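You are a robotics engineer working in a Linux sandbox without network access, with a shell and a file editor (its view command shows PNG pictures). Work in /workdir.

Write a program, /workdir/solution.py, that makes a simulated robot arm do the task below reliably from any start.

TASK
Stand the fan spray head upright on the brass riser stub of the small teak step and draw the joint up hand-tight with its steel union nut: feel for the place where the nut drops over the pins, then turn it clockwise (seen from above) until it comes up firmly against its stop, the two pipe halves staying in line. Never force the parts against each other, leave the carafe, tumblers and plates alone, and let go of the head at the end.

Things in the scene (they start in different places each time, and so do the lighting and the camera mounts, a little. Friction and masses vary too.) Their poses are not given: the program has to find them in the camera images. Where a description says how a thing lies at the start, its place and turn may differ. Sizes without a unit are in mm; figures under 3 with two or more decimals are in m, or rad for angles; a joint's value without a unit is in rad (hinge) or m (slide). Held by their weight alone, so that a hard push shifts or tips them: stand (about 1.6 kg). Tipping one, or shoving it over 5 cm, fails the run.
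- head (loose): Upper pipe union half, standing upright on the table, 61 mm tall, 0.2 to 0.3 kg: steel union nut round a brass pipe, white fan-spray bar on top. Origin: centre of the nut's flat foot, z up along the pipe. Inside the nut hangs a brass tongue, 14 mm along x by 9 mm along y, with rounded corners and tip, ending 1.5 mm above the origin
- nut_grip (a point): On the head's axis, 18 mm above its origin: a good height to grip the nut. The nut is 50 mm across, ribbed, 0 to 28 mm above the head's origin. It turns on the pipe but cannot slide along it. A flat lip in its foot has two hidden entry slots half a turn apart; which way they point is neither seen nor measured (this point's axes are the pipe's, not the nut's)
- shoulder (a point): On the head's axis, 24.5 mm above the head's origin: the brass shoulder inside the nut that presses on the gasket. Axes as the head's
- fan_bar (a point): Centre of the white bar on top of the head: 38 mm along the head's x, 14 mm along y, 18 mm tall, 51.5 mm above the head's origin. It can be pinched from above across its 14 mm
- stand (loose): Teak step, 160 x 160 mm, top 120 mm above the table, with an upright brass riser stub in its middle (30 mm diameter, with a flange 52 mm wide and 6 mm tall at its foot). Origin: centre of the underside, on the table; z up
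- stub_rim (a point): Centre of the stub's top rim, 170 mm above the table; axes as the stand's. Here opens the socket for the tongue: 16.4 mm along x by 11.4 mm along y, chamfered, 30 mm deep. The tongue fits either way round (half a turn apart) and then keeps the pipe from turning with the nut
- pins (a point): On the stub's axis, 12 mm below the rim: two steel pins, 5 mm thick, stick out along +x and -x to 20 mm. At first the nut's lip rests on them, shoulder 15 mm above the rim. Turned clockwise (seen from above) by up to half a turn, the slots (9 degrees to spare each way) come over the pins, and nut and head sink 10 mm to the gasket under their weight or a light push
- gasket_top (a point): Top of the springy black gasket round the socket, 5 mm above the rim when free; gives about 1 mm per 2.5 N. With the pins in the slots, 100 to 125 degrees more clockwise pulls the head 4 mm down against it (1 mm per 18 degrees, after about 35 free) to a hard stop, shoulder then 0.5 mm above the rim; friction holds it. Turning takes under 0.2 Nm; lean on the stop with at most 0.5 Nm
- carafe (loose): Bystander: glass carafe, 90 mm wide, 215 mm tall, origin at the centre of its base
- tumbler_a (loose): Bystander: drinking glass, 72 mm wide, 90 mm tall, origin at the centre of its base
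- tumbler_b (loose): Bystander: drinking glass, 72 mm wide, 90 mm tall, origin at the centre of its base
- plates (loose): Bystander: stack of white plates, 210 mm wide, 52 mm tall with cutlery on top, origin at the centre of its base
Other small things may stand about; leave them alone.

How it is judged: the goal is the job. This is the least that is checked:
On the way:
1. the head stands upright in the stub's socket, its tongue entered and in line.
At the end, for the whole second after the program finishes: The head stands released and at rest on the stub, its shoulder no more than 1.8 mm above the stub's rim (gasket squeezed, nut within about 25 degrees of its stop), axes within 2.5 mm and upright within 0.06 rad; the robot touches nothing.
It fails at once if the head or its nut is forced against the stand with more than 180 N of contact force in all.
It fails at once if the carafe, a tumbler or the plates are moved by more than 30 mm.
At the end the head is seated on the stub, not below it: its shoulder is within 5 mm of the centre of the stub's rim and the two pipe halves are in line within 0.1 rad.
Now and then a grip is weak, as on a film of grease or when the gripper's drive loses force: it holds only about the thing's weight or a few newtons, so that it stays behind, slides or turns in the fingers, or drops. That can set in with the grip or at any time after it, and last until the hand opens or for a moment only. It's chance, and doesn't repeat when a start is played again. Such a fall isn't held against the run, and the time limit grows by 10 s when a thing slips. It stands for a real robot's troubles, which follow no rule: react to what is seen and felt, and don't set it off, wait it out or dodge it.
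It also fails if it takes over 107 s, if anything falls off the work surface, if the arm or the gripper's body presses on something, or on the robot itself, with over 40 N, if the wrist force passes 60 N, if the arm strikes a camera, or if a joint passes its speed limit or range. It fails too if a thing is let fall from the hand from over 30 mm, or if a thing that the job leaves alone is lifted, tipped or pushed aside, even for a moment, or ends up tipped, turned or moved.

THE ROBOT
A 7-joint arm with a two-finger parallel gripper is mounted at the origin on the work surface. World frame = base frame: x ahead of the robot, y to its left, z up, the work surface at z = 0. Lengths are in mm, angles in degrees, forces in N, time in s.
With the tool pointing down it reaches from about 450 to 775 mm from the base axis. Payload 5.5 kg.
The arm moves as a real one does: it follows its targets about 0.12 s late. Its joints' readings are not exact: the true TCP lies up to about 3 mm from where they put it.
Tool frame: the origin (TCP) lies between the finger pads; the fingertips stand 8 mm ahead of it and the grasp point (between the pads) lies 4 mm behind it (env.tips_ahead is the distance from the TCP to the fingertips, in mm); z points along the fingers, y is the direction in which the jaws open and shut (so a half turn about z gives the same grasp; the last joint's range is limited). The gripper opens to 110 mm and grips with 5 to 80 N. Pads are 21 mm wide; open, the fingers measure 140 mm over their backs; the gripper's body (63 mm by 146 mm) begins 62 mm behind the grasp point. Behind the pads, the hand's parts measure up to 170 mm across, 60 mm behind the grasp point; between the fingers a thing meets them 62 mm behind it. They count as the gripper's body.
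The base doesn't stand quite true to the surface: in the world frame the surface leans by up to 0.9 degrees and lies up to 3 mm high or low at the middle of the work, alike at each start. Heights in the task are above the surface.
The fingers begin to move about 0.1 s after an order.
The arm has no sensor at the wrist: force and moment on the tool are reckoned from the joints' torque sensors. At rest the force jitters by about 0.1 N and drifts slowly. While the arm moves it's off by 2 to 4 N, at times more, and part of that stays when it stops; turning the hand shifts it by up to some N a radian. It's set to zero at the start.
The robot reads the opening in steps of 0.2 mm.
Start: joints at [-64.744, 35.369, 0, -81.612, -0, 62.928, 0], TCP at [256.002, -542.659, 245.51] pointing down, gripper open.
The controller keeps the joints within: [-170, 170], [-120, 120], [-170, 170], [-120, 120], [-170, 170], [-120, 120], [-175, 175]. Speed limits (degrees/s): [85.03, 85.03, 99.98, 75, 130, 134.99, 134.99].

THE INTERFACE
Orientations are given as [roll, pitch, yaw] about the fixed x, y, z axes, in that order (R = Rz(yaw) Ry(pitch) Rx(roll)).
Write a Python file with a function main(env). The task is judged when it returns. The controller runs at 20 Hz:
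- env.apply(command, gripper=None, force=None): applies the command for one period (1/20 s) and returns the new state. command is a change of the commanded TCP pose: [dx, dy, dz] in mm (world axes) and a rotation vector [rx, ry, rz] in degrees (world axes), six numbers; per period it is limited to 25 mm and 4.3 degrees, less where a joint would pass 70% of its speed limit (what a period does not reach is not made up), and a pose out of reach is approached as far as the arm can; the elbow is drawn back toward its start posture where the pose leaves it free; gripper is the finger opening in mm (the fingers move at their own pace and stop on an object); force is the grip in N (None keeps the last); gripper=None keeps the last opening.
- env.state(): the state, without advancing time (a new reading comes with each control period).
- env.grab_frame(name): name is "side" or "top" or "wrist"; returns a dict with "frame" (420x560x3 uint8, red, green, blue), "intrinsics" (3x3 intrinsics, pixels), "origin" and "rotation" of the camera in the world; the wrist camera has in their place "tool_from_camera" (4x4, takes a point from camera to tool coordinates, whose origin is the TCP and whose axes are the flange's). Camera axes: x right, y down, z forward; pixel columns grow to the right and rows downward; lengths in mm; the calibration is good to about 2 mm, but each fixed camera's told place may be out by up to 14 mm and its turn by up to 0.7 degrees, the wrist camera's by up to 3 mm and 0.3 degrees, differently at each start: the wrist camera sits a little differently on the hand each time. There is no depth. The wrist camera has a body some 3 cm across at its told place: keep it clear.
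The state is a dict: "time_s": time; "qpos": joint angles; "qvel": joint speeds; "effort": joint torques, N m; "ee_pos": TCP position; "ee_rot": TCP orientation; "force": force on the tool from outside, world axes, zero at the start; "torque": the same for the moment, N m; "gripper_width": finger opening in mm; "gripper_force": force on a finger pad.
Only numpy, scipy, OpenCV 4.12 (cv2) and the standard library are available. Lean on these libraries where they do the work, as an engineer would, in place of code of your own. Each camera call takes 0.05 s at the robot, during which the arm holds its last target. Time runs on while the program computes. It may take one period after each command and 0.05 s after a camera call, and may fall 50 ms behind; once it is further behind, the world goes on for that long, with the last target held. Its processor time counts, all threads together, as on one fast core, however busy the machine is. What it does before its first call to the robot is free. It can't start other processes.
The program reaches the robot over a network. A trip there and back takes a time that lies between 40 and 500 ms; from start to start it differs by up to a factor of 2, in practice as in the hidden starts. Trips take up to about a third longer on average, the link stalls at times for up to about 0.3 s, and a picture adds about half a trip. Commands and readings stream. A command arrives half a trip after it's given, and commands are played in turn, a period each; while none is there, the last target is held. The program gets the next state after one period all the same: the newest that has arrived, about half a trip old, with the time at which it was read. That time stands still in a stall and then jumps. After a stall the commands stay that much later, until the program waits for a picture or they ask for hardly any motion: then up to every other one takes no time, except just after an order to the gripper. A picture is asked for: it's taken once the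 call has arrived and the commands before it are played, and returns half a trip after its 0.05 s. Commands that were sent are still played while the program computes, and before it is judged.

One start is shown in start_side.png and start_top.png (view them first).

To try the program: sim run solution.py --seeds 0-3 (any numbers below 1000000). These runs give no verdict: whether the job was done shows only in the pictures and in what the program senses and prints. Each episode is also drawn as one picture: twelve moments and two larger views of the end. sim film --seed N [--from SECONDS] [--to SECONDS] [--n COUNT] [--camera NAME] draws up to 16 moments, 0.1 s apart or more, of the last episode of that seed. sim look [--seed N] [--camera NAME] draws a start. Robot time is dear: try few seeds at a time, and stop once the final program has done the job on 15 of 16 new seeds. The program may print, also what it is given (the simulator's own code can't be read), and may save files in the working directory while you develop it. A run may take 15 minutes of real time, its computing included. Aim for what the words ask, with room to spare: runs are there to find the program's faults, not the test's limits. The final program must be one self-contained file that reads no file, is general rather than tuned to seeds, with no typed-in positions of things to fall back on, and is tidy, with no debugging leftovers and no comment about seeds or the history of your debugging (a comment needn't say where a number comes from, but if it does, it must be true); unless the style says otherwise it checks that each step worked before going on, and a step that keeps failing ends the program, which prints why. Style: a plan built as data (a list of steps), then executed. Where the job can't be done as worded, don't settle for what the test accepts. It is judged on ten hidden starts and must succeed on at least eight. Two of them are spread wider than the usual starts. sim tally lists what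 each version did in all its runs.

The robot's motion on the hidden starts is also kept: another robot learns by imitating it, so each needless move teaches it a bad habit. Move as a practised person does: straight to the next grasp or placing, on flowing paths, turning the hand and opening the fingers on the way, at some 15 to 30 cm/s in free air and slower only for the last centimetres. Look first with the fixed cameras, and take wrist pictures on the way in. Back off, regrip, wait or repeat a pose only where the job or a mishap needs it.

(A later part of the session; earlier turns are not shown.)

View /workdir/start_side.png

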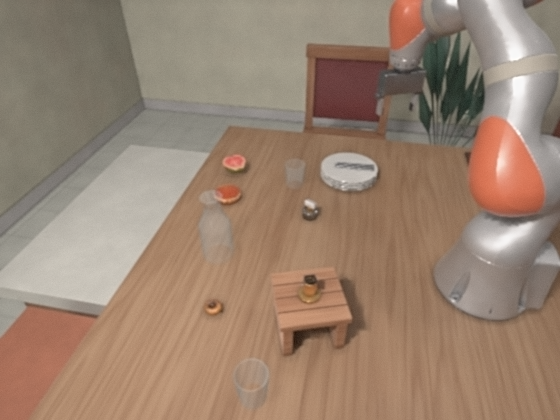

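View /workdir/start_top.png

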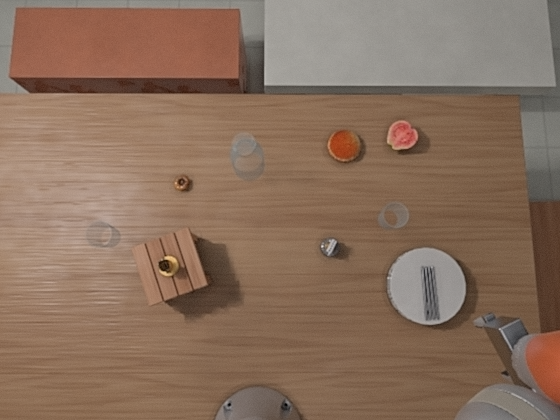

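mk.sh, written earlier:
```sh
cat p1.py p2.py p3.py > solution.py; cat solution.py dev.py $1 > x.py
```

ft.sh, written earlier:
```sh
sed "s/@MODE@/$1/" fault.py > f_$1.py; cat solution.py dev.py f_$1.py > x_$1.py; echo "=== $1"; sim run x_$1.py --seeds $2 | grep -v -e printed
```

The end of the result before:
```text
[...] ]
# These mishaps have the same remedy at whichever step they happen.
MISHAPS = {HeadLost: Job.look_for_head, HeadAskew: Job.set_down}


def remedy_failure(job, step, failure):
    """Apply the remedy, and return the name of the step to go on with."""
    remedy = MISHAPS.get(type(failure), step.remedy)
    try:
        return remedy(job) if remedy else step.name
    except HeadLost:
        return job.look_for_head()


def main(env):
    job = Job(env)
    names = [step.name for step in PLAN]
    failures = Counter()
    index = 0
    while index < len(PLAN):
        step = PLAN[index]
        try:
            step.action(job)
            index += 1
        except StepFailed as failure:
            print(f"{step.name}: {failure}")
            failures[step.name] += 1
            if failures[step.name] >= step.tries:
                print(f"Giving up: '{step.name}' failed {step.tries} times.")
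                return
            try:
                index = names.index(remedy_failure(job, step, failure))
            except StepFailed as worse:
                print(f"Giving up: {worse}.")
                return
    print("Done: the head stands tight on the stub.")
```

```bash
cd /workdir && cat p1.py
```

```bash
cd /workdir && cat p2.py
```

```bash
cd /workdir && cat p3.py; cat mk.sh ft.sh dev.py
```

```text
"""Stand the fan spray head on the riser stub and draw its union nut up hand-tight.

The top camera finds the parts roughly. One wrist picture on the way in places the head, and a
second one places the held head and the stub relative to each other. The rest is done by feel.
Units: mm, degrees, N, N m, s. A pose is [x, y, z, roll, pitch, yaw].
"""
from collections import Counter, namedtuple
from itertools import product

import cv2
import numpy as np
from scipy import ndimage
from scipy.interpolate import BPoly
from scipy.optimize import least_squares
from scipy.spatial.transform import Rotation

PERIOD = 0.05
UP = np.array([0.0, 0.0, 1.0])

# The parts. Heights are above each part's own origin.
NUT_WIDTH = 50.0
NUT_TOP = 28.0
NOZZLES = 62.0
SHOULDER = 24.5
STEP_TOP = 120.0
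RIM = 170.0
GASKET_TOP = 175.0
FOOT_ON_PINS = RIM + 15.0 - SHOULDER      # height of the nut's foot at each stage of the joint
FOOT_ON_GASKET = GASKET_TOP - SHOULDER
FOOT_TIGHT = RIM + 0.5 - SHOULDER

SURFACE_SLOPE = np.array([0.0015, -0.0133])   # the work surface's lean in this cell: dz/dx, dz/dy


class StepFailed(Exception):
    """A step's check showed that it did not work."""


class HeadLost(StepFailed):
    """The head is no longer between the fingers."""


class HeadAskew(StepFailed):
    """The head has slid or tipped too far in the fingers."""


# ---------------------------------------------------------------- geometry

def rotation(rpy):
    return Rotation.from_euler("xyz", rpy, degrees=True).as_matrix()


def hand_axes(yaw):
    return rotation([180, 0, yaw])


def upright(position, yaw):
    return np.r_[position, 0.0, 0.0, yaw]


def place(pose, points):
    return points @ rotation(pose[3:]).T + pose[:3]


def turned(points, yaws):
    """The points turned about z by each yaw: shape (yaws, points, 3)."""
    c, s = np.cos(np.radians(yaws))[:, None], np.sin(np.radians(yaws))[:, None]
    x, y, z = np.transpose(points)
    return np.stack([c * x - s * y, s * x + c * y, z + 0 * c], axis=-1)


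def lattice(xs, ys, zs):
    return np.stack(np.meshgrid(xs, ys, zs, indexing="ij"), axis=-1).reshape(-1, 3).astype(float)


def wrap(angle, period):
    return (angle + period / 2) % period - period / 2


def bearing(position):
    return np.degrees(np.arctan2(position[1], position[0]))


class View:
    """A picture, and where its camera stands in some frame."""

    def __init__(self, image, intrinsics, axes, origin):
        self.image = np.asarray(image, np.float32)
        self.intrinsics = np.asarray(intrinsics)
        self.axes = axes
        self.origin = np.asarray(origin, float)

    def project(self, points):
        q = (points - self.origin) @ (self.axes @ self.intrinsics.T)
        return q[..., :2] / q[..., 2:]

    def sample(self, layer, points):
        """The layer's values at a two-dimensional array of 3D points."""
        return cv2.remap(layer, self.project(points).astype(np.float32), None,
                         cv2.INTER_LINEAR, borderMode=cv2.BORDER_REPLICATE)


# ---------------------------------------------------------------- top camera: rough places

CELL = 2.5


def table_grid(height):
    x, y = np.meshgrid(np.arange(280, 880, CELL), np.arange(-560, 560, CELL), indexing="ij")
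    return np.dstack([x, y, np.full_like(x, height)])


def ring_mean(layer, inner, outer):
    n = int(outer / CELL) + 1
    radius = CELL * np.hypot(*np.mgrid[-n:n + 1, -n:n + 1])
    kernel = ((radius >= inner) & (radius <= outer)).astype(np.float32)
    return cv2.filter2D(layer, -1, kernel / kernel.sum(), borderType=cv2.BORDER_REPLICATE)


def peaks(score, grid, count, apart):
    """The best local maxima, as (score, place on the table)."""
    found = np.argwhere(score == ndimage.maximum_filter(score, int(2 * apart / CELL) + 1))
    found = found[np.argsort(-score[tuple(found.T)])[:count]]
    return [(score[i, j], grid[i, j] * [1, 1, 0]) for i, j in found]


class Overview:
    """Finds things in the top picture by how grey or yellow they are beside the wooden table."""

    def __init__(self, shot):
        self.view = View(shot["frame"], shot["intrinsics"], rotation(shot["rotation"]), shot["origin"])
        red, green, blue = cv2.split(np.log(cv2.GaussianBlur(self.view.image, (0, 0), 0.8) + 4))
        table = table_grid(0)[::6, ::6]
        warmth = np.median(self.view.sample(red - blue, table))
        tint = np.median(self.view.sample(green - blue, table))
        grey = 1 - (red - blue) / warmth
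        self.grey = grey.clip(-0.1, 1)
        self.glare = cv2.medianBlur((100 * grey.clip(0, 0.55)).astype(np.uint8), 55).astype(np.float32) / 100
        self.vivid = cv2.GaussianBlur(self.glare - grey, (0, 0), 2)
        self.yellow = (green - blue) - (red - blue) * tint / warmth
        self.light = np.log(self.view.image.mean(axis=2) + 4)

    def stripes(self, centre, points, aside, sign):
        """Best (contrast, pose) of bright (sign 1) or dark (-1) stripes along x near a centre."""
        yaws = np.arange(-90, 90, 2.0)
        on, left, right = (turned(points + [0, dy, 0], yaws) for dy in (0, aside, -aside))
        best = []
        for at in centre + lattice((-3, 0, 3), (-3, 0, 3), [0]):
            a, b, c = (sign * self.view.sample(self.light, p + at).mean(axis=1) for p in (on, left, right))
            contrast = a - (b + c) / 2
            best.append((contrast.max(), upright(at, yaws[contrast.argmax()])))
        return max(best, key=lambda found: found[0])

    def stand(self):
        """A yellow flange with three dark slat gaps round it."""
        grid = table_grid(STEP_TOP + 6)
        yellow = self.view.sample(self.yellow, grid)
        gaps = lattice(np.arange(-72, 73, 6), (-40, 0, 40), [STEP_TOP])
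        gaps = gaps[np.hypot(gaps[:, 0], gaps[:, 1]) > 35]
        found = []
        for brass, centre in peaks(ring_mean(yellow, 0, 26) - ring_mean(yellow, 32, 48), grid, 3, 40):
            contrast, pose = self.stripes(centre, gaps, 6, -1)
            found.append((brass * max(contrast, 0), pose))
        score, pose = max(found, key=lambda candidate: candidate[0])
        return pose if score > 0.006 else None

    def head(self):
        """A small grey disc with a white bar across it."""
        grid = table_grid(NUT_TOP)
        grey = self.view.sample(((self.grey - self.glare) / (1 - self.glare)).clip(-0.1), grid)
        bar = lattice(np.arange(-16, 17, 4), (-4, 0, 4), [60])
        found = []
        for disc, centre in peaks(ring_mean(grey, 8, 22) - 1.5 * ring_mean(grey.clip(0), 34, 46), grid, 3, 40):
            contrast, pose = self.stripes(centre, bar, 13, 1)
            found.append((disc + contrast, pose))
        score, pose = max(found, key=lambda candidate: candidate[0])
        return pose if score > 0.5 else None

    def patches(self, mask, width, height):
        """Cylinders round the patches of a mask that are at least so many pixels wide."""
        disc = cv2.getStructuringElement(cv2.MORPH_ELLIPSE, (width, width))
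        mask = cv2.morphologyEx(mask.astype(np.uint8), cv2.MORPH_OPEN, disc)
        grid = table_grid(height / 2)
        outlines, _ = cv2.findContours(self.view.sample(mask, grid), cv2.RETR_EXTERNAL, cv2.CHAIN_APPROX_SIMPLE)
        circles = [cv2.minEnclosingCircle(outline) for outline in outlines]
        return mask, [(grid[0, 0] * [1, 1, 0] + CELL * np.array([row, column, 0]), CELL * radius + 4, height)
                      for (column, row), radius in circles if CELL * radius < 130]

    def bystanders(self, stand, head):
        """Cylinders (centre, radius, height) round the plates, small colourful things and glassware."""
        lit = cv2.dilate(self.light, np.ones((5, 5), np.uint8)) > cv2.blur(self.light, (61, 61)) - 0.05
        colourful = ((self.vivid > 0.22) & lit).astype(np.uint8)
        step = self.view.project(place(stand, lattice((-85, 85), (-85, 85), (0, STEP_TOP))))
        _, small = self.patches(cv2.fillConvexPoly(colourful, cv2.convexHull(step.astype(np.int32)), 0), 9, 50)
        white, plates = self.patches(self.grey > 0.7, 45, 62)
        known = cv2.dilate(white, np.ones((7, 7), np.uint8))
        cv2.circle(known, self.view.project(head[:3] + NUT_TOP * UP).round().astype(int), 13, 1, -1)
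        grey = np.where(known, 0, self.grey).astype(np.float32)

        def glass(seen_at, radius, height, count):
            grid = table_grid(seen_at)
            layer = self.view.sample(grey, grid)
            score = ring_mean(layer, 0, radius) - ring_mean(layer.clip(0), radius + 20, radius + 37)
            return [(centre, radius, height) for strength, centre in peaks(score, grid, count, 60) if strength > 0.1]

        return small + plates + glass(125, 48, 215, 1) + glass(55, 38, 90, 5)


# ---------------------------------------------------------------- wrist camera: exact poses

# Points on a model's edge, the directions across and along it, the picture cue that shows it
# (higher inside the edge) and its weight in the fit.
Edge = namedtuple("Edge", "points across along cue weight")


def circle(centre, radius, count, cue, axis=UP):
    angle = np.linspace(0, 2 * np.pi, count, endpoint=False)
    outward = np.cross(np.c_[np.cos(angle), np.sin(angle), 0 * angle], axis)
    outward /= np.linalg.norm(outward, axis=1, keepdims=True)
    return Edge(centre + radius * outward, outward, np.cross(axis, outward), cue, 1.0)


def segment(start, end, across, count, cue, weight=1.0):
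    along = np.subtract(end, start) / np.linalg.norm(np.subtract(end, start))
    return Edge(np.linspace(start, end, count), np.tile(across, (count, 1)),
                np.tile(along, (count, 1)), cue, weight)


def unhidden(edge, eye, low, high):
    """The part of an edge that the box from low to high does not hide from the eye."""
    ray = eye - edge.points + 1e-9
    a, b = (low - edge.points) / ray, (high - edge.points) / ray
    seen = np.minimum(a, b).max(axis=1).clip(0) >= np.maximum(a, b).min(axis=1)
    return Edge(edge.points[seen], edge.across[seen], edge.along[seen], edge.cue, edge.weight)


def nut_edges(eye):
    """The top rim of the nut and the brass collar inside it, where the bar does not hide them."""
    rings = circle(NUT_TOP * UP, 25.3, 96, "steel"), circle((NUT_TOP + 0.5) * UP, 14.8, 56, "warm")
    return [unhidden(ring, eye, (-21, -9, 41), (21, 9, 62)) for ring in rings]


def nozzle_edges(eye):
    """The five dark, round nozzles on the bar."""
    sight = (eye - NOZZLES * UP) / np.linalg.norm(eye - NOZZLES * UP)
    return [circle((7.03 * i, 0, NOZZLES), 2.0, 10, "dark", axis=sight) for i in range(-2, 3)]


def head_edges(eye):
    return nut_edges(eye) + nozzle_edges(eye)


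def stand_edges(eye):
    """The gasket's outline, the flange, and the outline and slat gaps of the step's top."""
    gasket, step = [], [circle((STEP_TOP + 6) * UP, 25.9, 64, "brass")]
    for out in np.array([(1, 0, 0), (0, 1, 0), (-1, 0, 0), (0, -1, 0)]):
        side = np.cross(UP, out)
        middle, half = out * [12.9, 10.85, 0], abs(side @ [10, 7, 0])
        middle += UP * (RIM + 0.5 if (eye - middle) @ out > 0 else GASKET_TOP)
        gasket.append(segment(middle - half * side, middle + half * side, out, 14, "rubber"))
        middle = out * [80, 78.85, 0] + STEP_TOP * UP
        step.append(segment(middle - 72 * side, middle + 72 * side, out, 24, "border", 0.5))
    for y, x0, x1 in ((-40.1, -66, 66), (40.1, -66, 66), (0, -66, -34), (0, 34, 66)):
        step.append(segment((x0, y, STEP_TOP), (x1, y, STEP_TOP), (0, 1, 0), (x1 - x0) // 4, "gap", 0.7))
    return gasket + [unhidden(edge, eye, (-17, -17, 135), (17, 17, 176)) for edge in step]


def pad_edges(opening):
    """Outlines of the two finger pads and the fingertips, in the tool frame."""
    edges = []
    for side in (1, -1):
        face, back, inward = side * opening / 2, side * (opening / 2 + 2.85), (0, -side, 0)
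        edges += [segment((-8, face, 8), (8, face, 8), inward, 12, "border"),
                  segment((10.5, face, 6), (10.5, face, -14), inward, 12, "border"),
                  segment((-10.5, face + side, 8), (-10.5, face + 11 * side, 8), (-1, 0, 0), 14, "border"),
                  segment((10.5, face + 0.5 * side, -18), (10.5, face + 2.4 * side, -18), (1, 0, 0), 6, "dark"),
                  segment((-8, back, -18), (8, back, -18), (0, side, 0), 12, "dark"),
                  segment((-10.5, back, 6), (-10.5, back, -16), (0, side, 0), 12, "dark")]
    return edges


class Closeup:
    """Fits edge models to a wrist picture."""

    def __init__(self, image):
        image = np.asarray(image, np.float32)
        red, green, blue = cv2.split(image)
        log_red, log_green, log_blue = cv2.split(np.log(image + 8))
        self.cues = {"steel": (blue - 0.6 * red) / 40,
                     "dark": -np.sqrt(green) / 7,
                     "warm": (0.9 * red - blue) / 30,
                     "rubber": (0.6 * blue - red) / 40,
                     "brass": (green - 0.55 * red - 0.45 * blue) / 12,
                     "gap": -log_green,
                     "border": cv2.merge([log_green, 3 * (log_red - log_green), 3 * (log_green - log_blue)])}
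        self.open = np.zeros(red.shape, np.float32)
        self.open[3:-3, 3:-3] = 1

    def cover(self, view, corners):
        """Leave what lies behind a convex body out of the fits that follow."""
        cv2.fillConvexPoly(self.open, cv2.convexHull(view.project(corners).astype(np.int32)), 0)

    def search(self, view, model, pose, shifts, turns=(0,), gap=1.5):
        """The shifted and turned pose at which the picture changes most across the model's outlines."""
        best = []
        for turn in turns:
            trial, score = pose + upright((0, 0, 0), turn), 0
            for edge in model((view.origin - trial[:3]) @ rotation(trial[3:])):
                if len(edge.points):
                    inner, on, outer = (place(trial, (edge.points + d * edge.across)[::2]) + shifts[:, None]
                                        for d in (-gap, 0, gap))
                    cue = self.cues[edge.cue]
                    step = view.sample(cue, on if edge.cue == "gap" else inner) - view.sample(cue, outer)
                    if edge.cue == "border":
                        step = np.linalg.norm(step, axis=2)
                    score = score + edge.weight * (step.clip(-0.6, 0.6) * view.sample(self.open, on)).sum(axis=1)
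            best.append((score.max(), trial + upright(shifts[score.argmax()], 0)))
        return max(best, key=lambda found: found[0])[1]

    def match(self, view, edge, pose, reach):
        """For each point: whether it is in sight, whether an edge was found within reach, the
        pixel of that edge, and its weighted normal in the picture."""
        pitch, margin = 0.2, 7
        offsets = pitch * np.arange(-round(reach / pitch) - margin, round(reach / pitch) + margin + 1)
        rays = place(pose, edge.points[:, None] + edge.across[:, None] * offsets[:, None])
        profile = view.sample(self.cues[edge.cue], rays)
        if edge.cue == "gap":
            response = -50 * ndimage.gaussian_filter1d(profile, 5, 1, order=2, mode="nearest")
        elif edge.cue == "border":
            response = 15 * np.linalg.norm(ndimage.gaussian_filter1d(profile, 3, 1, order=1, mode="nearest"), axis=2)
        else:
            response = -7 * ndimage.gaussian_filter1d(profile, 2.5, 1, order=1, mode="nearest")
        peak = response[:, margin:-margin].argmax(axis=1) + margin
        before, top, after = (response[np.arange(len(peak)), peak + i] for i in (-1, 0, 1))
        shift = offsets[peak] + pitch / 2 * ((before - after) / np.minimum(before - 2 * top + after, -1e-9)).clip(-1, 1)
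        at = edge.points + edge.across * shift[:, None]
        pixel = view.project(place(pose, at))
        tangent = view.project(place(pose, at + edge.along)) - pixel
        normal = edge.weight * tangent[:, ::-1] * [-1, 1] / np.linalg.norm(tangent, axis=1, keepdims=True)
        in_sight = view.sample(self.open, place(pose, at)[None])[0] > 0.9
        return in_sight, in_sight & (top > 0.12) & (top >= before) & (top >= after), pixel, normal

    def fit(self, view, model, guess, spread, reaches=(3, 1.6, 1)):
        """The pose that lays the model on the picture's edges, and the share of them that agree.
        `spread` says how far each number of the pose is expected to lie from the guess."""
        pose = guess
        for reach in reaches:
            edges = [e for e in model((view.origin - pose[:3]) @ rotation(pose[3:])) if len(e.points)]
            in_sight, found, pixels, normals = map(np.concatenate, zip(*(self.match(view, e, pose, reach) for e in edges)))
            if found.sum() < 25:
                return guess, 0.0
            points, pixels, normals = np.concatenate([e.points for e in edges])[found], pixels[found], normals[found]

            def misses(scaled):
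                return ((view.project(place(guess + scaled * spread, points)) - pixels) * normals).sum(axis=1)

            def errors(scaled):              # a Cauchy loss on the edges, a plain one on the guess
                miss, scale = misses(scaled), 0.6 * reach
                return np.r_[np.sign(miss) * scale * np.sqrt(np.log1p((miss / scale) ** 2)), scaled]

            best = least_squares(errors, (pose - guess) / spread, x_scale="jac", max_nfev=12).x
            pose = guess + best * spread
        return pose, (abs(misses(best)) < 1.3).sum() / in_sight.sum()
```

```text

# ---------------------------------------------------------------- routes

SPEED = 280.0         # mm/s in free air
TURN_SPEED = 78.0     # degrees/s in free air
WRIST_RANGE = 166.0   # how far the last joint is planned to go either way
WRIST_LIMIT = 172.0   # and how far it may go
OPENING = 76.0
GRIP_HEIGHT = 20.0    # TCP above the nut's foot; this high, the camera still sees the nozzles
LOOK_HEIGHT = 150.0   # TCP above the nut's foot for the picture of the head
MARGIN = 25.0         # room wanted round the hand

# Points on the hand (fingers, body, camera) and on the held head, from the TCP at yaw 0.
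HAND = np.r_[lattice((-11, 11), (-54, -38, 38, 54), (-8, 25)),
             lattice((-32, 32), np.linspace(-76, 76, 7), [64]), lattice([0], (-82, 82), [64]),
             lattice((-100, -66), (-20, 20), [112])]
HELD = np.r_[HAND, circle(-GRIP_HEIGHT * UP, 26, 8, None).points]


def curve(corners, count):
    """Evenly spaced points on the Bezier curve with these control points, and its length."""
    points = BPoly(np.asarray(corners, float)[:, None], [0, 1])(np.linspace(0, 1, 200))
    run = np.r_[0, np.cumsum(np.linalg.norm(np.diff(points, axis=0), axis=1))]
    even = np.linspace(0, run[-1], count)
    return np.stack([np.interp(even, run, axis) for axis in points.T], axis=1), run[-1]


def at_height(position, height):
    return np.r_[position[:2], height]


def neutral_yaw(position):
    """The hand's yaw over a place when the last joint is in the middle of its range."""
    return bearing(position) + 180


class Obstacles:
    """The stand and the bystanders, and the ways round them."""

    def __init__(self, stand, bystanders):
        self.stand = stand
        self.cylinders = bystanders + [(stand[:3], 26, GASKET_TOP)]

    def shift(self, by):
        self.stand = self.stand + upright(by, 0)
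        self.cylinders = [(centre + by, radius, height) for centre, radius, height in self.cylinders]

    def clearance(self, body, positions, yaws):
        """The body's distance from the nearest obstacle at each position and yaw."""
        points = turned(body, yaws) + np.reshape(positions, (-1, 1, 3))
        local = (points - self.stand[:3]) @ rotation(self.stand[3:])
        gaps = [np.maximum(abs(local[..., :2]).max(axis=2) - 80, local[..., 2] - STEP_TOP)]
        for centre, radius, height in self.cylinders:
            aside = np.hypot(points[..., 0] - centre[0], points[..., 1] - centre[1])
            gaps.append(np.maximum(aside - radius, points[..., 2] - centre[2] - height))
        return np.min(gaps, axis=(0, 2))

    def route(self, body, start, goal, yaws, turn_within):
        """Corners of the shortest of a family of arcs that keeps clear and within the arm's reach."""
        middle, top = (start + goal) / 2, max(start[2], goal[2])
        outward = at_height(middle, 0) / np.hypot(*middle[:2])
        turning = np.interp(np.linspace(0, 1, 24), turn_within, yaws)
        options = []
        for height, bulge, steepness in product(top + np.array([0, 40, 90]), (0, -70, 70, 150, 260), (1, 3)):
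            rise = [at_height(start, height)] * (steepness if start[2] < top - 30 else 0)
            fall = [at_height(goal, height)] * (steepness if goal[2] < top - 30 else 0)
            corners = [*rise, at_height(middle, height) + bulge * outward, *fall, goal]
            path, length = curve([start, *corners], 24)
            tight = (MARGIN - self.clearance(body, path, turning)).clip(0)
            too_near = (min(440, np.hypot(*start[:2]), np.hypot(*goal[:2])) - np.hypot(*path.T[:2])).clip(0)
            options.append((length + 5 * tight.sum() + 10 * too_near.sum(), corners))
        return min(options, key=lambda option: option[0])[1]

    def grasp_yaws(self, head, yaw_now):
        """Hand yaws for picking up and for inserting. The nut is round, so the first is free: it
        is chosen for room round the hand, and to leave the wrist wound up for the whole turn."""
        picks = neutral_yaw(head) + np.arange(-WRIST_RANGE, WRIST_RANGE + 1, 4)
        room = np.min([self.clearance(HAND, head[:3] + height * UP, picks) for height in (GRIP_HEIGHT, 70)], axis=0)
        options = []
        for half_turns in (-1, 0, 1):
            inserts = picks + wrap(self.stand[5] - head[5], 180) + 180 * half_turns
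            wound = inserts - neutral_yaw(self.stand)
            regrip_chance = ((300 - WRIST_RANGE - wound) / 180).clip(0, 1)
            turning = (abs(picks - yaw_now) + 1.5 * abs(inserts - picks)) / TURN_SPEED
            cost = (MARGIN - room).clip(0) ** 2 / 20 + 7 * regrip_chance + turning
            options += [o for o, w in zip(zip(cost, picks, inserts), wound) if abs(w) <= WRIST_RANGE - 6]
        return min(options)[1:]


# ---------------------------------------------------------------- the arm

SHOULDER_HEIGHT, UPPER_ARM, FOREARM, WRIST_TO_TCP = 360.0, 420.0, 400.0, 275.5
ELBOW_SPEED, WRIST_SPEED = 44.0, 86.0    # degrees/s; not far above, the controller cuts commands short


def elbow_angle(positions):
    """The bend of the elbow with the hand pointing down at each position."""
    span = np.linalg.norm(positions + (WRIST_TO_TCP - SHOULDER_HEIGHT) * UP, axis=1)
    cosine = (span ** 2 - UPPER_ARM ** 2 - FOREARM ** 2) / (2 * UPPER_ARM * FOREARM)
    return np.degrees(np.arccos(cosine.clip(-1, 1)))


def eased(duration):
    """Progress from 0 to 1 per period, for a move that would take `duration` at full speed."""
    cruise = np.ones(max(int(np.ceil(duration / PERIOD)), 5))
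    speed = np.convolve(cruise, np.hanning(min(len(cruise), 9) + 2)[1:-1])
    return np.cumsum(speed) / speed.sum()


class Arm:
    """Keeps the commanded pose of the hand, which points down, and reads its senses."""

    def __init__(self, env):
        self.env = env
        self.state = env.state()
        self.position = np.array(self.state["ee_pos"], float)
        self.velocity = np.zeros(3)
        self.yaw = float(self.state["ee_rot"][2])
        self.axes = rotation(self.state["ee_rot"])
        self.camera_shift = np.zeros(3)
        self.free_readings = []
        self.bias = np.zeros((3, 4))
        self.torque_noise = 0.0

    def step(self, position, yaw, gripper=None, force=None):
        axes = hand_axes(yaw)
        turn = Rotation.from_matrix(axes @ self.axes.T).as_rotvec(degrees=True)
        self.velocity = position - self.position
        self.state = self.env.apply(np.r_[self.velocity, turn], gripper=gripper, force=force)
        self.position, self.yaw, self.axes = np.array(position, float), yaw, axes

    def hold(self, seconds, **grip):
        for _ in range(round(seconds / PERIOD)):
            self.step(self.position, self.yaw, **grip)
            grip = {}

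    def brake(self):
        velocity = self.velocity
        for share in (0.8, 0.6, 0.4, 0.2):
            self.step(self.position + share * velocity, self.yaw)

    def travel(self, corners, yaw=None, speed=SPEED, turn_within=(0, 1), watch=None, **grip):
        """Flow along a curve through free air, turning the hand over the given part of it."""
        path, length = curve([self.position, *corners], 100)
        start, turn = self.yaw, 0 if yaw is None else yaw - self.yaw
        marks = np.linspace(0, 1, len(path))
        turn_share = np.interp(marks, turn_within, (0, 1))
        needs = np.max([abs(np.diff(turn * turn_share)) / TURN_SPEED,
                        abs(np.diff(turn * turn_share - bearing(path.T))) / WRIST_SPEED,
                        abs(np.diff(elbow_angle(path))) / ELBOW_SPEED], axis=0)
        needs = ndimage.maximum_filter1d(needs.clip(max(length, 1) / speed / len(needs)), 11)
        clock = np.r_[0, np.cumsum(ndimage.uniform_filter1d(needs, 11))]
        progress = np.interp(eased(clock[-1]), clock / clock[-1], marks)
        turning = ndimage.uniform_filter1d(np.interp(progress, marks, turn_share), 5, mode="nearest")
        turning[-1] = 1
        for along, turned_by in zip(progress, turning):
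            position = [np.interp(along, marks, axis) for axis in path.T]
            self.step(np.array(position), start + turn * turned_by, **grip)
            grip = {}
            self.free_readings.append((self.harmonics(), self.reading()))
            if watch:
                watch()

    def measured_yaw(self):
        return self.yaw + wrap(self.state["ee_rot"][2] - self.yaw, 360)

    def wrist_angle(self):
        """Where the commands given so far take the last joint; it grows clockwise."""
        return self.state["qpos"][6] + self.measured_yaw() - self.yaw

    def harmonics(self):
        yaw = np.radians(self.state["ee_rot"][2])
        return np.array([1, np.cos(yaw), np.sin(yaw)])

    def reading(self):
        return np.r_[self.state["force"], self.state["torque"][2]]

    def learn_bias(self, recent):
        """The readings shift with the hand's yaw: fit that from all travels so far. The vertical
        force is zeroed on the most recent readings, so that it includes the load's weight."""
        terms, readings = map(np.array, zip(*self.free_readings))
        self.bias = np.linalg.lstsq(terms, readings, rcond=None)[0]
        self.torque_noise = np.std((readings - terms @ self.bias)[:, 3])
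        self.bias[:, 2] = readings[-recent:, 2].mean(), 0, 0

    def felt(self):
        """Force (x, y, z) and moment about z on the hand, less the bias."""
        return self.reading() - self.harmonics() @ self.bias

    def picture(self):
        """A wrist picture with the arm at rest. Also drops any motion the controller cut short."""
        self.hold(0.15)
        shot = self.env.grab_frame("wrist")
        self.state = self.env.state()
        for _ in range(12):
            if abs(self.state["qvel"]).max() < 1.5:
                break
            self.hold(PERIOD)
        self.position, self.yaw = np.array(self.state["ee_pos"], float), self.measured_yaw()
        self.axes = rotation(self.state["ee_rot"])
        return shot

    def calibrate_camera(self, shot, closeup):
        """Find how the camera really sits on the hand from where it sees the open finger pads."""
        mount = np.asarray(shot["tool_from_camera"])
        view = View(shot["frame"], shot["intrinsics"], mount[:3, :3], mount[:3, 3])
        edges = pad_edges(self.state["gripper_width"])
        steps = np.arange(-4, 4.1, 0.8)
        guess = closeup.search(view, lambda eye: edges, np.zeros(6), lattice(steps, steps, steps[::2]), gap=0.7)
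        pose, share = closeup.fit(view, lambda eye: edges, guess, np.array([2, 2, 2, 0.01, 0.01, 0.01]), (1.2, 0.8))
        if share > 0.6:
            self.camera_shift = -pose[:3]

    def look(self, calibrate=False):
        """Take a wrist picture: its view in the world frame, and a fitter that ignores the hand."""
        shot = self.picture()
        closeup = Closeup(shot["frame"])
        if calibrate:
            self.calibrate_camera(shot, closeup)
        mount = np.asarray(shot["tool_from_camera"])
        view = View(shot["frame"], shot["intrinsics"], self.axes @ mount[:3, :3],
                    self.position + self.axes @ (mount[:3, 3] + self.camera_shift))
        half = self.state["gripper_width"] / 2
        for part in (lattice((-22.5, 30), (-90, 90), [-66]),
                     *(lattice((-12, 12), (side * (half - 1.5), side * (half + 17)), (9, -60)) for side in (1, -1))):
            closeup.cover(view, self.position + part @ self.axes.T)
        return view, closeup
```

```text

# ---------------------------------------------------------------- the job

GRIP_FORCE = 14.0
TURNING_FORCE = 6.0      # so light that the pads slip on the nut below 0.5 N m
GRIP_CLOSED = 42.0       # narrower than the nut, wider than the bar
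TURN_TO_STOP = 116.0     # from the middle of the slots
STOP_TORQUE = 0.18       # more than it takes to turn the nut under a light push
SUNK = FOOT_ON_GASKET + 4   # seen lower than this, the nut has dropped over the pins
LOOSE = np.array([20, 20, 5, 0.5, 0.5, 10])   # how far a standing part may be from its guess


def locate_head(view, closeup, guess, span, heights=(0,), spread=LOOSE):
    """The pose of the head standing somewhere near the guess, or None."""
    wide, near = np.arange(-span, span + 1, 2), (-1.5, 0, 1.5)
    pose = closeup.search(view, nut_edges, guess, lattice(wide, wide, heights))
    pose = closeup.search(view, head_edges, pose, lattice(near, near, [0]), np.arange(-90, 90, 7.5))
    pose, share = closeup.fit(view, head_edges, pose, spread)
    return pose if share > 0.7 else None


def locate_held_head(view, closeup, expected, axes):
    """The pose of the head between the fingers, or None. Its distance is hard to see, so it is taken
    to hang as it was gripped unless the picture agrees better with its having slid down."""
    near = lattice(np.arange(-2.1, 2.2, 0.7), (-0.7, 0, 0.7), [0]) @ axes.T
    fits = []
    for slide in np.arange(0, 13, 1.5):
        pose = closeup.search(view, head_edges, expected - upright(slide * UP, 0), near, np.arange(-20, 21, 4), gap=0.8)
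        pose, share = closeup.fit(view, head_edges, pose, np.array([1, 1, 0.02, 0.5, 0.5, 3]), (1.2, 0.8))
        fits.append((share + (0.12 if slide == 0 else 0), pose))
        if fits[-1][0] > 0.92:
            break
    score, pose = max(fits, key=lambda fit: fit[0])
    return pose if score > 0.65 else None


def locate_stand(view, closeup, guess, head):
    """The pose of the stand near the guess, whose height is good, seen past the head; or None."""
    outline = np.r_[circle(0 * UP, 27.5, 12, None).points, circle(62 * UP, 27.5, 12, None).points]
    closeup.cover(view, place(head, outline))
    wide = np.arange(-24, 25, 2)
    pose = closeup.search(view, stand_edges, guess, lattice(wide, wide, [0]), (-3, 0, 3))
    pose, share = closeup.fit(view, stand_edges, pose, np.array([20, 20, 0.1, 0.2, 0.2, 10]))
    return pose if share > 0.5 else None


class StopDetector:
    """Sums, over the angle turned, how far the moment stands above that of free turning."""

    def __init__(self, noise, yaw):
        self.needed = 0.12 + 36 * noise ** 2     # a noisy sensor has to give more evidence
        self.evidence = 0.0
        self.yaw = yaw
        self.free = []

    def update(self, torque, yaw):
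        degrees, self.yaw = np.clip(self.yaw - yaw, 0, 3), yaw
        if degrees > 0.1:
            earlier = self.free[-54:-12]
            self.evidence = max(self.evidence + (torque - sum(earlier) / (len(earlier) + 5) - 0.14) * degrees, 0)
            if self.evidence < 2 * self.needed:
                self.free.append(torque)


class Job:
    """The steps of the job, the remedies for their failures, and what has been found out so far."""

    def __init__(self, env):
        self.arm = Arm(env)
        self.home = self.arm.position
        self.head = self.stand = self.obstacles = None
        self.top_error = None    # where the wrist camera puts things, less where the top camera does
        self.picked_from = self.pick_yaw = self.insert_yaw = None
        self.in_hand = None      # the nut's foot in the tool frame
        self.twist = None        # the pipe's yaw less the hand's
        self.turned = None       # degrees the nut has gone since the slots, once it is in them
        self.doubt = 0.0         # how much further than that it may really have gone
        self.turning_force = TURNING_FORCE
        self.feeling = np.zeros(4)
        self.spin = 0.0
        self.stop = None
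        self.backed_off = False

    # ---- holding and feeling

    def foot(self):
        """The commanded place of the nut's foot."""
        return self.arm.position + self.arm.axes @ self.in_hand

    def height(self):
        """The commanded height of the nut's foot above the stand's."""
        return self.foot()[2] - self.stand[2]

    def measured_height(self):
        return self.height() + self.arm.state["ee_pos"][2] - self.arm.position[2]

    def check_held(self):
        """Raise if the fingers are empty; otherwise note over which place the head now is."""
        state = self.arm.state
        if state["gripper_width"] < NUT_WIDTH - 4:
            self.arm.brake()
            raise HeadLost("the head slipped out of the fingers")
        self.head = upright(at_height(state["ee_pos"], self.head[2]), self.head[5])

    def feel(self, seconds):
        """Yield the smoothed upward force and moment against clockwise turning, once a period."""
        self.feeling = self.arm.felt()
        for _ in range(round(seconds / PERIOD)):
            self.check_held()
            self.feeling += 0.6 * (self.arm.felt() - self.feeling)
            self.stop.update(self.arm.felt()[3], self.arm.measured_yaw())
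            if np.linalg.norm(self.feeling[:3]) > 30:
                raise StepFailed("the parts bear too hard on each other")
            yield self.feeling[2], self.feeling[3]

    def nudge(self, sink=0.0, turn=0.0, sink_lead=np.inf, turn_lead=np.inf, force=None):
        """One period of sinking (mm/s) and turning clockwise about the nut's axis (degrees/s), giving
        way to side forces. The leads limit how far commands may run ahead of the late readings."""
        arm = self.arm
        sink = min(sink * PERIOD, max(sink_lead - self.measured_height() + self.height(), 0))
        room = max(turn_lead - abs(arm.measured_yaw() - arm.yaw), 0)
        self.spin = np.clip(np.clip(turn * PERIOD, -room, room), min(self.spin, 0) - 0.5, max(self.spin, 0) + 0.5)
        side = np.linalg.norm(self.feeling[:2])
        give = np.r_[self.feeling[:2] / max(side, 1e-6) * np.clip(0.015 * (side - 2), 0, 0.1), 0]
        foot, yaw = self.foot() + give - sink * UP, arm.yaw - self.spin
        self.in_hand = self.in_hand - 0.5 * give @ arm.axes      # the nut may also sit off centre
        arm.step(foot - hand_axes(yaw) @ self.in_hand, yaw, force=force)
        return self.spin

    def close_on_nut(self, force):
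        arm = self.arm
        arm.hold(0.2, gripper=GRIP_CLOSED, force=force)
        for _ in range(30):
            before = arm.state
            arm.hold(PERIOD)
            width = arm.state["gripper_width"]
            if (arm.state["time_s"] > before["time_s"] and width < OPENING - 15
                    and abs(width - before["gripper_width"]) < 0.3):
                break
        if abs(arm.state["gripper_width"] - NUT_WIDTH) > 3:
            raise HeadLost(f"the fingers closed to {arm.state['gripper_width']:.0f} mm, not on the nut")
        self.stop = StopDetector(arm.torque_noise, arm.yaw)

    def let_go(self):
        """Open the fingers, and return the moment that they held. The sensor's error stands still
        while the arm does, so the drop in its reading is a clean measure."""
        arm, holding, free = self.arm, [self.arm.felt()[3]] * 2, []
        arm.hold(PERIOD, gripper=OPENING)
        for _ in range(40):
            (free if arm.state["gripper_width"] > NUT_WIDTH + 2 else holding).append(arm.felt()[3])
            if arm.state["gripper_width"] > NUT_WIDTH + 12:
                return np.mean(holding[-3:-1]) - np.mean(free)
            arm.hold(PERIOD)
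        raise StepFailed("the fingers did not open")

    def sink(self, slot_yaw):
        """Turn to the slots and follow the nut down to the gasket. Sets `turned` if it gets there."""
        arm, start = self.arm, self.height()
        for push, _ in self.feel(5):
            if self.measured_height() < FOOT_ON_GASKET + 2 and (push > 3.5 or self.height() < FOOT_ON_GASKET - 1.5):
                self.turned = slot_yaw - arm.yaw
                return
            if push > 7 and abs(arm.measured_yaw() - slot_yaw) < 2:
                return
            entered = start - self.measured_height() > 1
            speed = np.interp(self.height() - FOOT_ON_GASKET, (-1, 2), (7, 18)) if entered else 7
            self.nudge(sink=speed * np.interp(push, (3.5, 9), (1, 0)), sink_lead=5 if entered else 1.6,
                       turn=np.clip(6 * (arm.yaw - slot_yaw), -30, 30))

    def rewind(self, degrees):
        """Let go of the nut, wind the wrist back by whole ribs, and grip again."""
        arm, foot = self.arm, self.foot()
        self.let_go()
        yaw = arm.yaw + 22.5 * np.ceil(degrees / 22.5)
        arm.travel([foot - hand_axes(yaw) @ self.in_hand], yaw)
        self.close_on_nut(self.turning_force)

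    def inspect(self):
        """The height of the nut's foot on the stub as the wrist camera sees it, or None. Let go on
        the pins, the head leans over to one side of them."""
        view, closeup = self.arm.look()
        pins = place(self.stand, FOOT_ON_PINS * UP)
        head = locate_head(view, closeup, upright(pins, self.stand[5]), 8, np.arange(-16, 4, 3))
        for lean in (-12, 12):
            if head is None:
                head = locate_head(view, closeup, np.r_[pins, lean, 0, self.stand[5]], 6, spread=LOOSE + [0, 0, 0, 4, 4, 0])
        if head is None:
            return None
        self.head = head
        return head[2] - self.stand[2]

    # ---- the steps

    def survey(self):
        """Find the parts and the bystanders with the top camera."""
        overview = Overview(self.arm.env.grab_frame("top"))
        stand = overview.stand() if self.stand is None else self.stand
        head = overview.head()
        if stand is None or head is None:
            raise StepFailed(f"the top camera shows no {'stand' if stand is None else 'upright head'}")
        if self.obstacles is None:
            self.stand, self.obstacles = stand, Obstacles(stand, overview.bystanders(stand, head))
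        self.head = head if self.top_error is None else head + upright(self.top_error, 0)

    def approach(self):
        """Go above the head, turning and opening the hand on the way, and see exactly where it is."""
        arm = self.arm
        yaw, self.insert_yaw = self.obstacles.grasp_yaws(self.head, arm.yaw)
        above = self.head[:3] + LOOK_HEIGHT * UP
        if Obstacles(self.stand, []).clearance(HAND, self.head[:3] + GRIP_HEIGHT * UP, [yaw])[0] < 0:
            raise StepFailed("the stand leaves no room for the hand round the head")
        arm.travel(self.obstacles.route(HAND, arm.position, above, (arm.yaw, yaw), (0, 1)),
                   yaw, gripper=OPENING)
        first = self.top_error is None
        head = locate_head(*arm.look(calibrate=first), self.head, 36 if first else 70)
        if head is None:
            raise StepFailed("the wrist camera shows no upright head")
        if first:
            self.top_error = head[:3] - self.head[:3]
            self.obstacles.shift(self.top_error)
            self.stand = self.obstacles.stand.copy()
            self.stand[2] = head[2] + SURFACE_SLOPE @ (self.stand - head)[:2]
        self.head = head

    def grasp(self):
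        arm, foot = self.arm, self.head[:3]
        arm.travel([foot + 120 * UP, foot + 80 * UP, foot + GRIP_HEIGHT * UP], speed=220)
        self.close_on_nut(GRIP_FORCE)
        self.picked_from, self.in_hand, self.twist = self.head, GRIP_HEIGHT * UP, self.head[5] - arm.yaw
        self.pick_yaw = arm.yaw

    def carry(self):
        """Bring the head to just beside the stub, where the camera sees both."""
        arm = self.arm
        yaw = self.insert_yaw + wrap(self.stand[5] - self.twist - self.insert_yaw, 180)
        axes = hand_axes(yaw)
        side = np.copysign(38, (arm.position - self.stand[:3]) @ axes[:, 1])
        beside = self.stand[:3] + (GASKET_TOP + 38 + GRIP_HEIGHT) * UP + axes @ [18, side, 0]
        turn_within = (0.25, 1)
        corners = self.obstacles.route(HELD, arm.position, beside, (arm.yaw, yaw), turn_within)
        count = len(arm.free_readings)
        arm.travel(corners, yaw, turn_within=turn_within, watch=self.check_held)
        arm.learn_bias(len(arm.free_readings) - count)
        self.stop = StopDetector(arm.torque_noise, arm.yaw)

    def line_up(self):
        """See the held head and the stub in one picture, and bring the one over the other."""
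        arm = self.arm
        view, closeup = arm.look()
        self.check_held()
        expected = upright(self.foot(), arm.yaw + self.twist)
        head = locate_held_head(view, closeup, expected, arm.axes)
        if head is None or np.hypot(*head[3:5]) > 6 or expected[2] - head[2] > 9:
            raise HeadAskew("the head has slid or tipped in the fingers")
        stand = locate_stand(view, closeup, self.stand, head)
        if stand is None:
            raise StepFailed("the wrist camera shows no stub")
        self.stand = stand
        self.in_hand, self.twist = (head[:3] - arm.position) @ arm.axes, head[5] - arm.yaw
        yaw = arm.yaw + wrap(stand[5] - head[5], 180)
        over = place(stand, RIM * UP) - hand_axes(yaw) @ self.in_hand
        arm.travel([at_height(over, arm.position[2]), over + 30 * UP, over + 11 * UP], yaw, speed=150,
                   watch=self.check_held)

    def insert(self):
        """Lower the tongue into the socket until the nut's lip rests on the pins."""
        self.turned, self.doubt = None, 0.0
        for push, _ in self.feel(8):
            above = self.height() - FOOT_ON_PINS
            if push > 3.5:
                break
            if above < -4.5:                     # the slots are over the pins already
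                self.doubt = 12.0
                return self.sink(self.arm.yaw)
            self.nudge(sink=np.interp(above, (0.5, 4), (4, 20)), sink_lead=np.interp(above, (0.5, 6), (1, 6)))
        if self.measured_height() > FOOT_ON_PINS + 3:
            raise StepFailed("the tongue did not enter the socket")

    def find_slots(self):
        """Turn the nut on the pins under a light push until the push fades, then sink there.
        The search goes backwards only if the wrist has no half turn left clockwise."""
        arm, swept, resting = self.arm, 0.0, []
        way = 1 if arm.wrist_angle() < 5 else -1
        jam = 0.3 + 2.5 * arm.torque_noise
        for push, torque in self.feel(20):
            if self.turned is not None:
                return
            if swept > 215 or way * arm.wrist_angle() > WRIST_LIMIT or self.height() < FOOT_ON_GASKET:
                break
            if push > 5:
                resting.append(self.measured_height())
            if len(resting) > 2 and (push < 3.4 or way * torque > jam):
                self.in_hand = self.in_hand + (np.median(resting) + 0.5 - FOOT_ON_PINS) * UP
                resting = []
                self.sink(arm.measured_yaw() + way * (-10 if push < 3.4 else 14))
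            else:
                swept += abs(self.nudge(sink=np.clip(0.25 * (8 - push), -3, 3),
                                        turn=38 * way if resting else 0, turn_lead=12))
        raise StepFailed("the nut did not drop over the pins")

    def tighten(self):
        """Turn the nut along its ramp, following it down, and lean on the stop."""
        arm, force = self.arm, self.turning_force
        self.stop.evidence = 0.0
        for push, _ in self.feel(25):
            left = TURN_TO_STOP - self.turned - self.doubt
            due = left + arm.measured_yaw() - arm.yaw < 0
            resisting = self.stop.evidence > self.stop.needed * (1 + self.doubt / 200)
            if due and resisting or self.turned > TURN_TO_STOP + 15:
                return arm.hold(0.2)
            if self.stop.evidence > self.stop.needed + 6:
                raise StepFailed(f"the nut jammed {self.turned:.0f} degrees after the slots")
            if arm.wrist_angle() > WRIST_LIMIT:
                self.rewind(TURN_TO_STOP + 40 - self.turned)
                continue
            speed = np.interp(left, (0, 22), (10 + self.doubt / 10, 55))
            follow = speed / 18 if 60 < self.turned < TURN_TO_STOP else 0
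            sink = follow + 0.3 * (np.clip(push, 2.5, 6) - push)
            if self.height() < FOOT_TIGHT - 1.5:
                sink = min(sink, 0)
            self.turned += self.nudge(sink=sink, turn=speed, turn_lead=0.32 * speed, force=force)
            force = None
        raise StepFailed("the nut did not come up against its stop")

    def release(self):
        """Let go, rise clear of the head, and check that the nut leant on its stop and sits down."""
        moment = self.let_go()
        self.arm.travel([self.arm.position + 60 * UP], speed=200)
        height = self.inspect()
        if height is None:
            raise StepFailed("the wrist camera shows no head on the stub")
        if moment < STOP_TORQUE or height > SUNK:
            raise StepFailed(f"the nut is not tight: it held {moment:.2f} N m, {height - FOOT_TIGHT:.1f} mm above its seat")
        print(f"The nut stopped against {moment:.2f} N m.")

    # ---- the remedies: each returns the name of the step to go on with

    def stand_back(self):
        """Clear the top camera's view."""
        arm, yaw = self.arm, neutral_yaw(self.home)
        arm.travel(self.obstacles.route(HAND, arm.position, self.home, (arm.yaw, yaw), (0.2, 1)), yaw, turn_within=(0.2, 1))
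        return "survey"

    def look_for_head(self):
        """After a miss or a drop, look first where the head was last held."""
        arm = self.arm
        if np.hypot(*(self.head - self.stand)[:2]) > 130:
            return "approach"
        above = self.stand[:3] + (FOOT_ON_PINS + 90) * UP
        arm.travel([at_height(arm.position, above[2]), above], gripper=OPENING)
        height = self.inspect()
        return self.stand_back() if height is None else self.grip_on_stub(height)

    def set_down(self):
        """Stand the head back where it came from, which also levels it, for a fresh grasp."""
        arm, turn_within = self.arm, (0, 0.7)
        above = self.picked_from[:3] + (GRIP_HEIGHT + 22) * UP
        arm.travel(self.obstacles.route(HELD, arm.position, above, (arm.yaw, self.pick_yaw), turn_within),
                   self.pick_yaw, turn_within=turn_within, watch=self.check_held)
        for push, _ in self.feel(8):
            if push > 4 or arm.position[2] < self.picked_from[2] + GRIP_HEIGHT - 2:
                break
            self.nudge(sink=8, sink_lead=1.6)
        self.let_go()
        return "approach"

    def back_off(self):
        """Lift the head off the stub for another look, or, if that was tried, for another grasp."""
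        self.arm.travel([at_height(self.arm.position, self.stand[2] + GASKET_TOP + 30 + GRIP_HEIGHT)], speed=150,
                        watch=self.check_held)
        self.backed_off = not self.backed_off
        return "carry" if self.backed_off else self.set_down()

    def regrip(self):
        """Let go, see how far the joint has got, and take a fresh grip."""
        self.let_go()
        self.arm.travel([at_height(self.arm.position, self.stand[2] + FOOT_TIGHT + GRIP_HEIGHT + 60)], speed=200)
        return self.retighten()

    def retighten(self):
        height = self.inspect()
        if height is None:
            raise StepFailed("the wrist camera shows no head on the stub")
        return self.grip_on_stub(height)

    def grip_on_stub(self, height):
        """Grip the nut at the height where it was seen, with the wrist wound up for what is left."""
        arm, neutral = self.arm, neutral_yaw(self.stand)
        if height > FOOT_ON_PINS + 5:
            raise StepFailed("the head is perched on the stub")
        on_pins = height > SUNK
        if on_pins:                              # jaws across the pins stand a leaning head up again
            yaw = neutral + WRIST_RANGE - (neutral + WRIST_RANGE - self.stand[5]) % 180
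            height = FOOT_ON_PINS
        else:
            yaw = max(arm.yaw, neutral - 10)
        grip = at_height(self.head, self.stand[2] + height + GRIP_HEIGHT)
        arm.travel([at_height(grip, arm.position[2]), grip], yaw, speed=150, turn_within=(0, 0.7))
        self.turning_force += 1
        self.close_on_nut(GRIP_FORCE if on_pins else self.turning_force)
        self.in_hand = GRIP_HEIGHT * UP
        if on_pins:
            self.turned, self.doubt = None, 0.0
            return "find the slots"
        self.turned = np.interp(height, (FOOT_TIGHT, FOOT_ON_GASKET - 1), (70, 0))
        self.doubt = TURN_TO_STOP - self.turned
        return "tighten"


# A failed step is followed by its remedy, or simply tried again if it has none.
Step = namedtuple("Step", "name action remedy tries")
PLAN = [
    Step("survey", Job.survey, None, 2),
    Step("approach", Job.approach, Job.stand_back, 2),
    Step("grasp", Job.grasp, None, 3),
    Step("carry", Job.carry, None, 3),
    Step("line up", Job.line_up, None, 3),
    Step("insert", Job.insert, Job.back_off, 3),
    Step("find the slots", Job.find_slots, Job.regrip, 3),
    Step("tighten", Job.tighten, Job.regrip, 3),
    Step("release", Job.release, Job.retighten, 4),
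]
# These mishaps have the same remedy at whichever step they happen.
MISHAPS = {HeadLost: Job.look_for_head, HeadAskew: Job.set_down}


def remedy_failure(job, step, failure):
    """Apply the remedy, and return the name of the step to go on with."""
    remedy = MISHAPS.get(type(failure), step.remedy)
    try:
        return remedy(job) if remedy else step.name
    except HeadLost:
        return job.look_for_head()


def main(env):
    job = Job(env)
    names = [step.name for step in PLAN]
    failures = Counter()
    index = 0
    while index < len(PLAN):
        step = PLAN[index]
        try:
            step.action(job)
            index += 1
        except StepFailed as failure:
            print(f"{step.name}: {failure}")
            failures[step.name] += 1
            if failures[step.name] >= step.tries:
                print(f"Giving up: '{step.name}' failed {step.tries} times.")
                return
            try:
                index = names.index(remedy_failure(job, step, failure))
            except StepFailed as worse:
                print(f"Giving up: {worse}.")
                return
    print("Done: the head stands tight on the stub.")
cat p1.py p2.py p3.py > solution.py; cat solution.py dev.py $1 > x.py
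sed "s/@MODE@/$1/" fault.py > f_$1.py; cat solution.py dev.py f_$1.py > x_$1.py; echo "=== $1"; sim run x_$1.py --seeds $2 | grep -v -e printed

import pickle as _pk, os as _os
np.set_printoptions(precision=2,suppress=True,linewidth=170)
_LOG=[];_PICS=[];_TAG=['']
class _Env:
    def __init__(s,e): s.e=e; s.tips_ahead=e.tips_ahead
    def state(s): return s.e.state()
    def apply(s,*a,**k): return s.e.apply(*a,**k)
    def grab_frame(s,n):
        f=s.e.grab_frame(n); _PICS.append((n,f,s.e.state(),_TAG[0])); return f
_step=Arm.step
def _s(self,*a,**k):
    _step(self,*a,**k); _LOG.append((_TAG[0],self.position,self.yaw,self.state,self.felt()))
Arm.step=_s
_main=main
def main(env):
    try: _main(_Env(env))
    finally:
        i=0
        while _os.path.exists(f'd/r{i}.pkl'): i+=1
        _pk.dump(dict(log=_LOG,pics=_PICS),open(f'd/r{i}.pkl','wb')); print('saved r%d'%i)
def _wrap(st):
    def f(job):
        _TAG[0]=st.name; a=job.arm
        try: return st.action(job)
        finally:
            x=''
            if st.name=='survey': x=f'S {job.stand} H {job.head}'
            if st.name=='approach': x=f'H {job.head} cam {a.camera_shift} yaws {a.yaw:.0f} {job.insert_yaw:.0f} room {job.obstacles.clearance(HAND,job.head[:3]+20*UP,[a.yaw])}'
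            if st.name in('grasp','line up'): x=f'inhand {job.in_hand} twist {job.twist or 0:.1f} S {job.stand}'
            if st.name in('insert','find the slots','tighten'): x=f'h {job.measured_height():.1f} inhand {job.in_hand} turned {-999 if job.turned is None else job.turned:.0f} yaw {a.yaw:.0f} felt {a.felt()}'
            if st.name=='release': x=f'rel {job.head[:2]-place(job.stand,146*UP)[:2]} {job.head[2]-job.stand[2]-146:.1f} pipe {wrap(job.head[5]-job.stand[5],180):.0f} noise {a.torque_noise:.2f}'
            if st.name not in('carry','survey','grasp'): print(f"[{a.state['time_s']:.1f}] {st.name} q7 {a.state['qpos'][6]:.0f}",x)
            if st.name=='release':
                c=np.array([l[4] for l in _LOG if l[0] in('insert','find the slots','tighten')]); print('max side %.1f up %.1f tz %.2f'%(np.hypot(c[:,0],c[:,1]).max(),c[:,2].max(),c[:,3].max()))
    return st._replace(action=f)
PLAN=[_wrap(s) for s in PLAN]
_fit=Closeup.fit
def _f(self,*a,**k):
    r=_fit(self,*a,**k)
    if r[1]<.8: print('   lowfit',_TAG[0],getattr(a[1],'__name__',''),r[0],round(r[1],2))
    return r
Closeup.fit=_f
```

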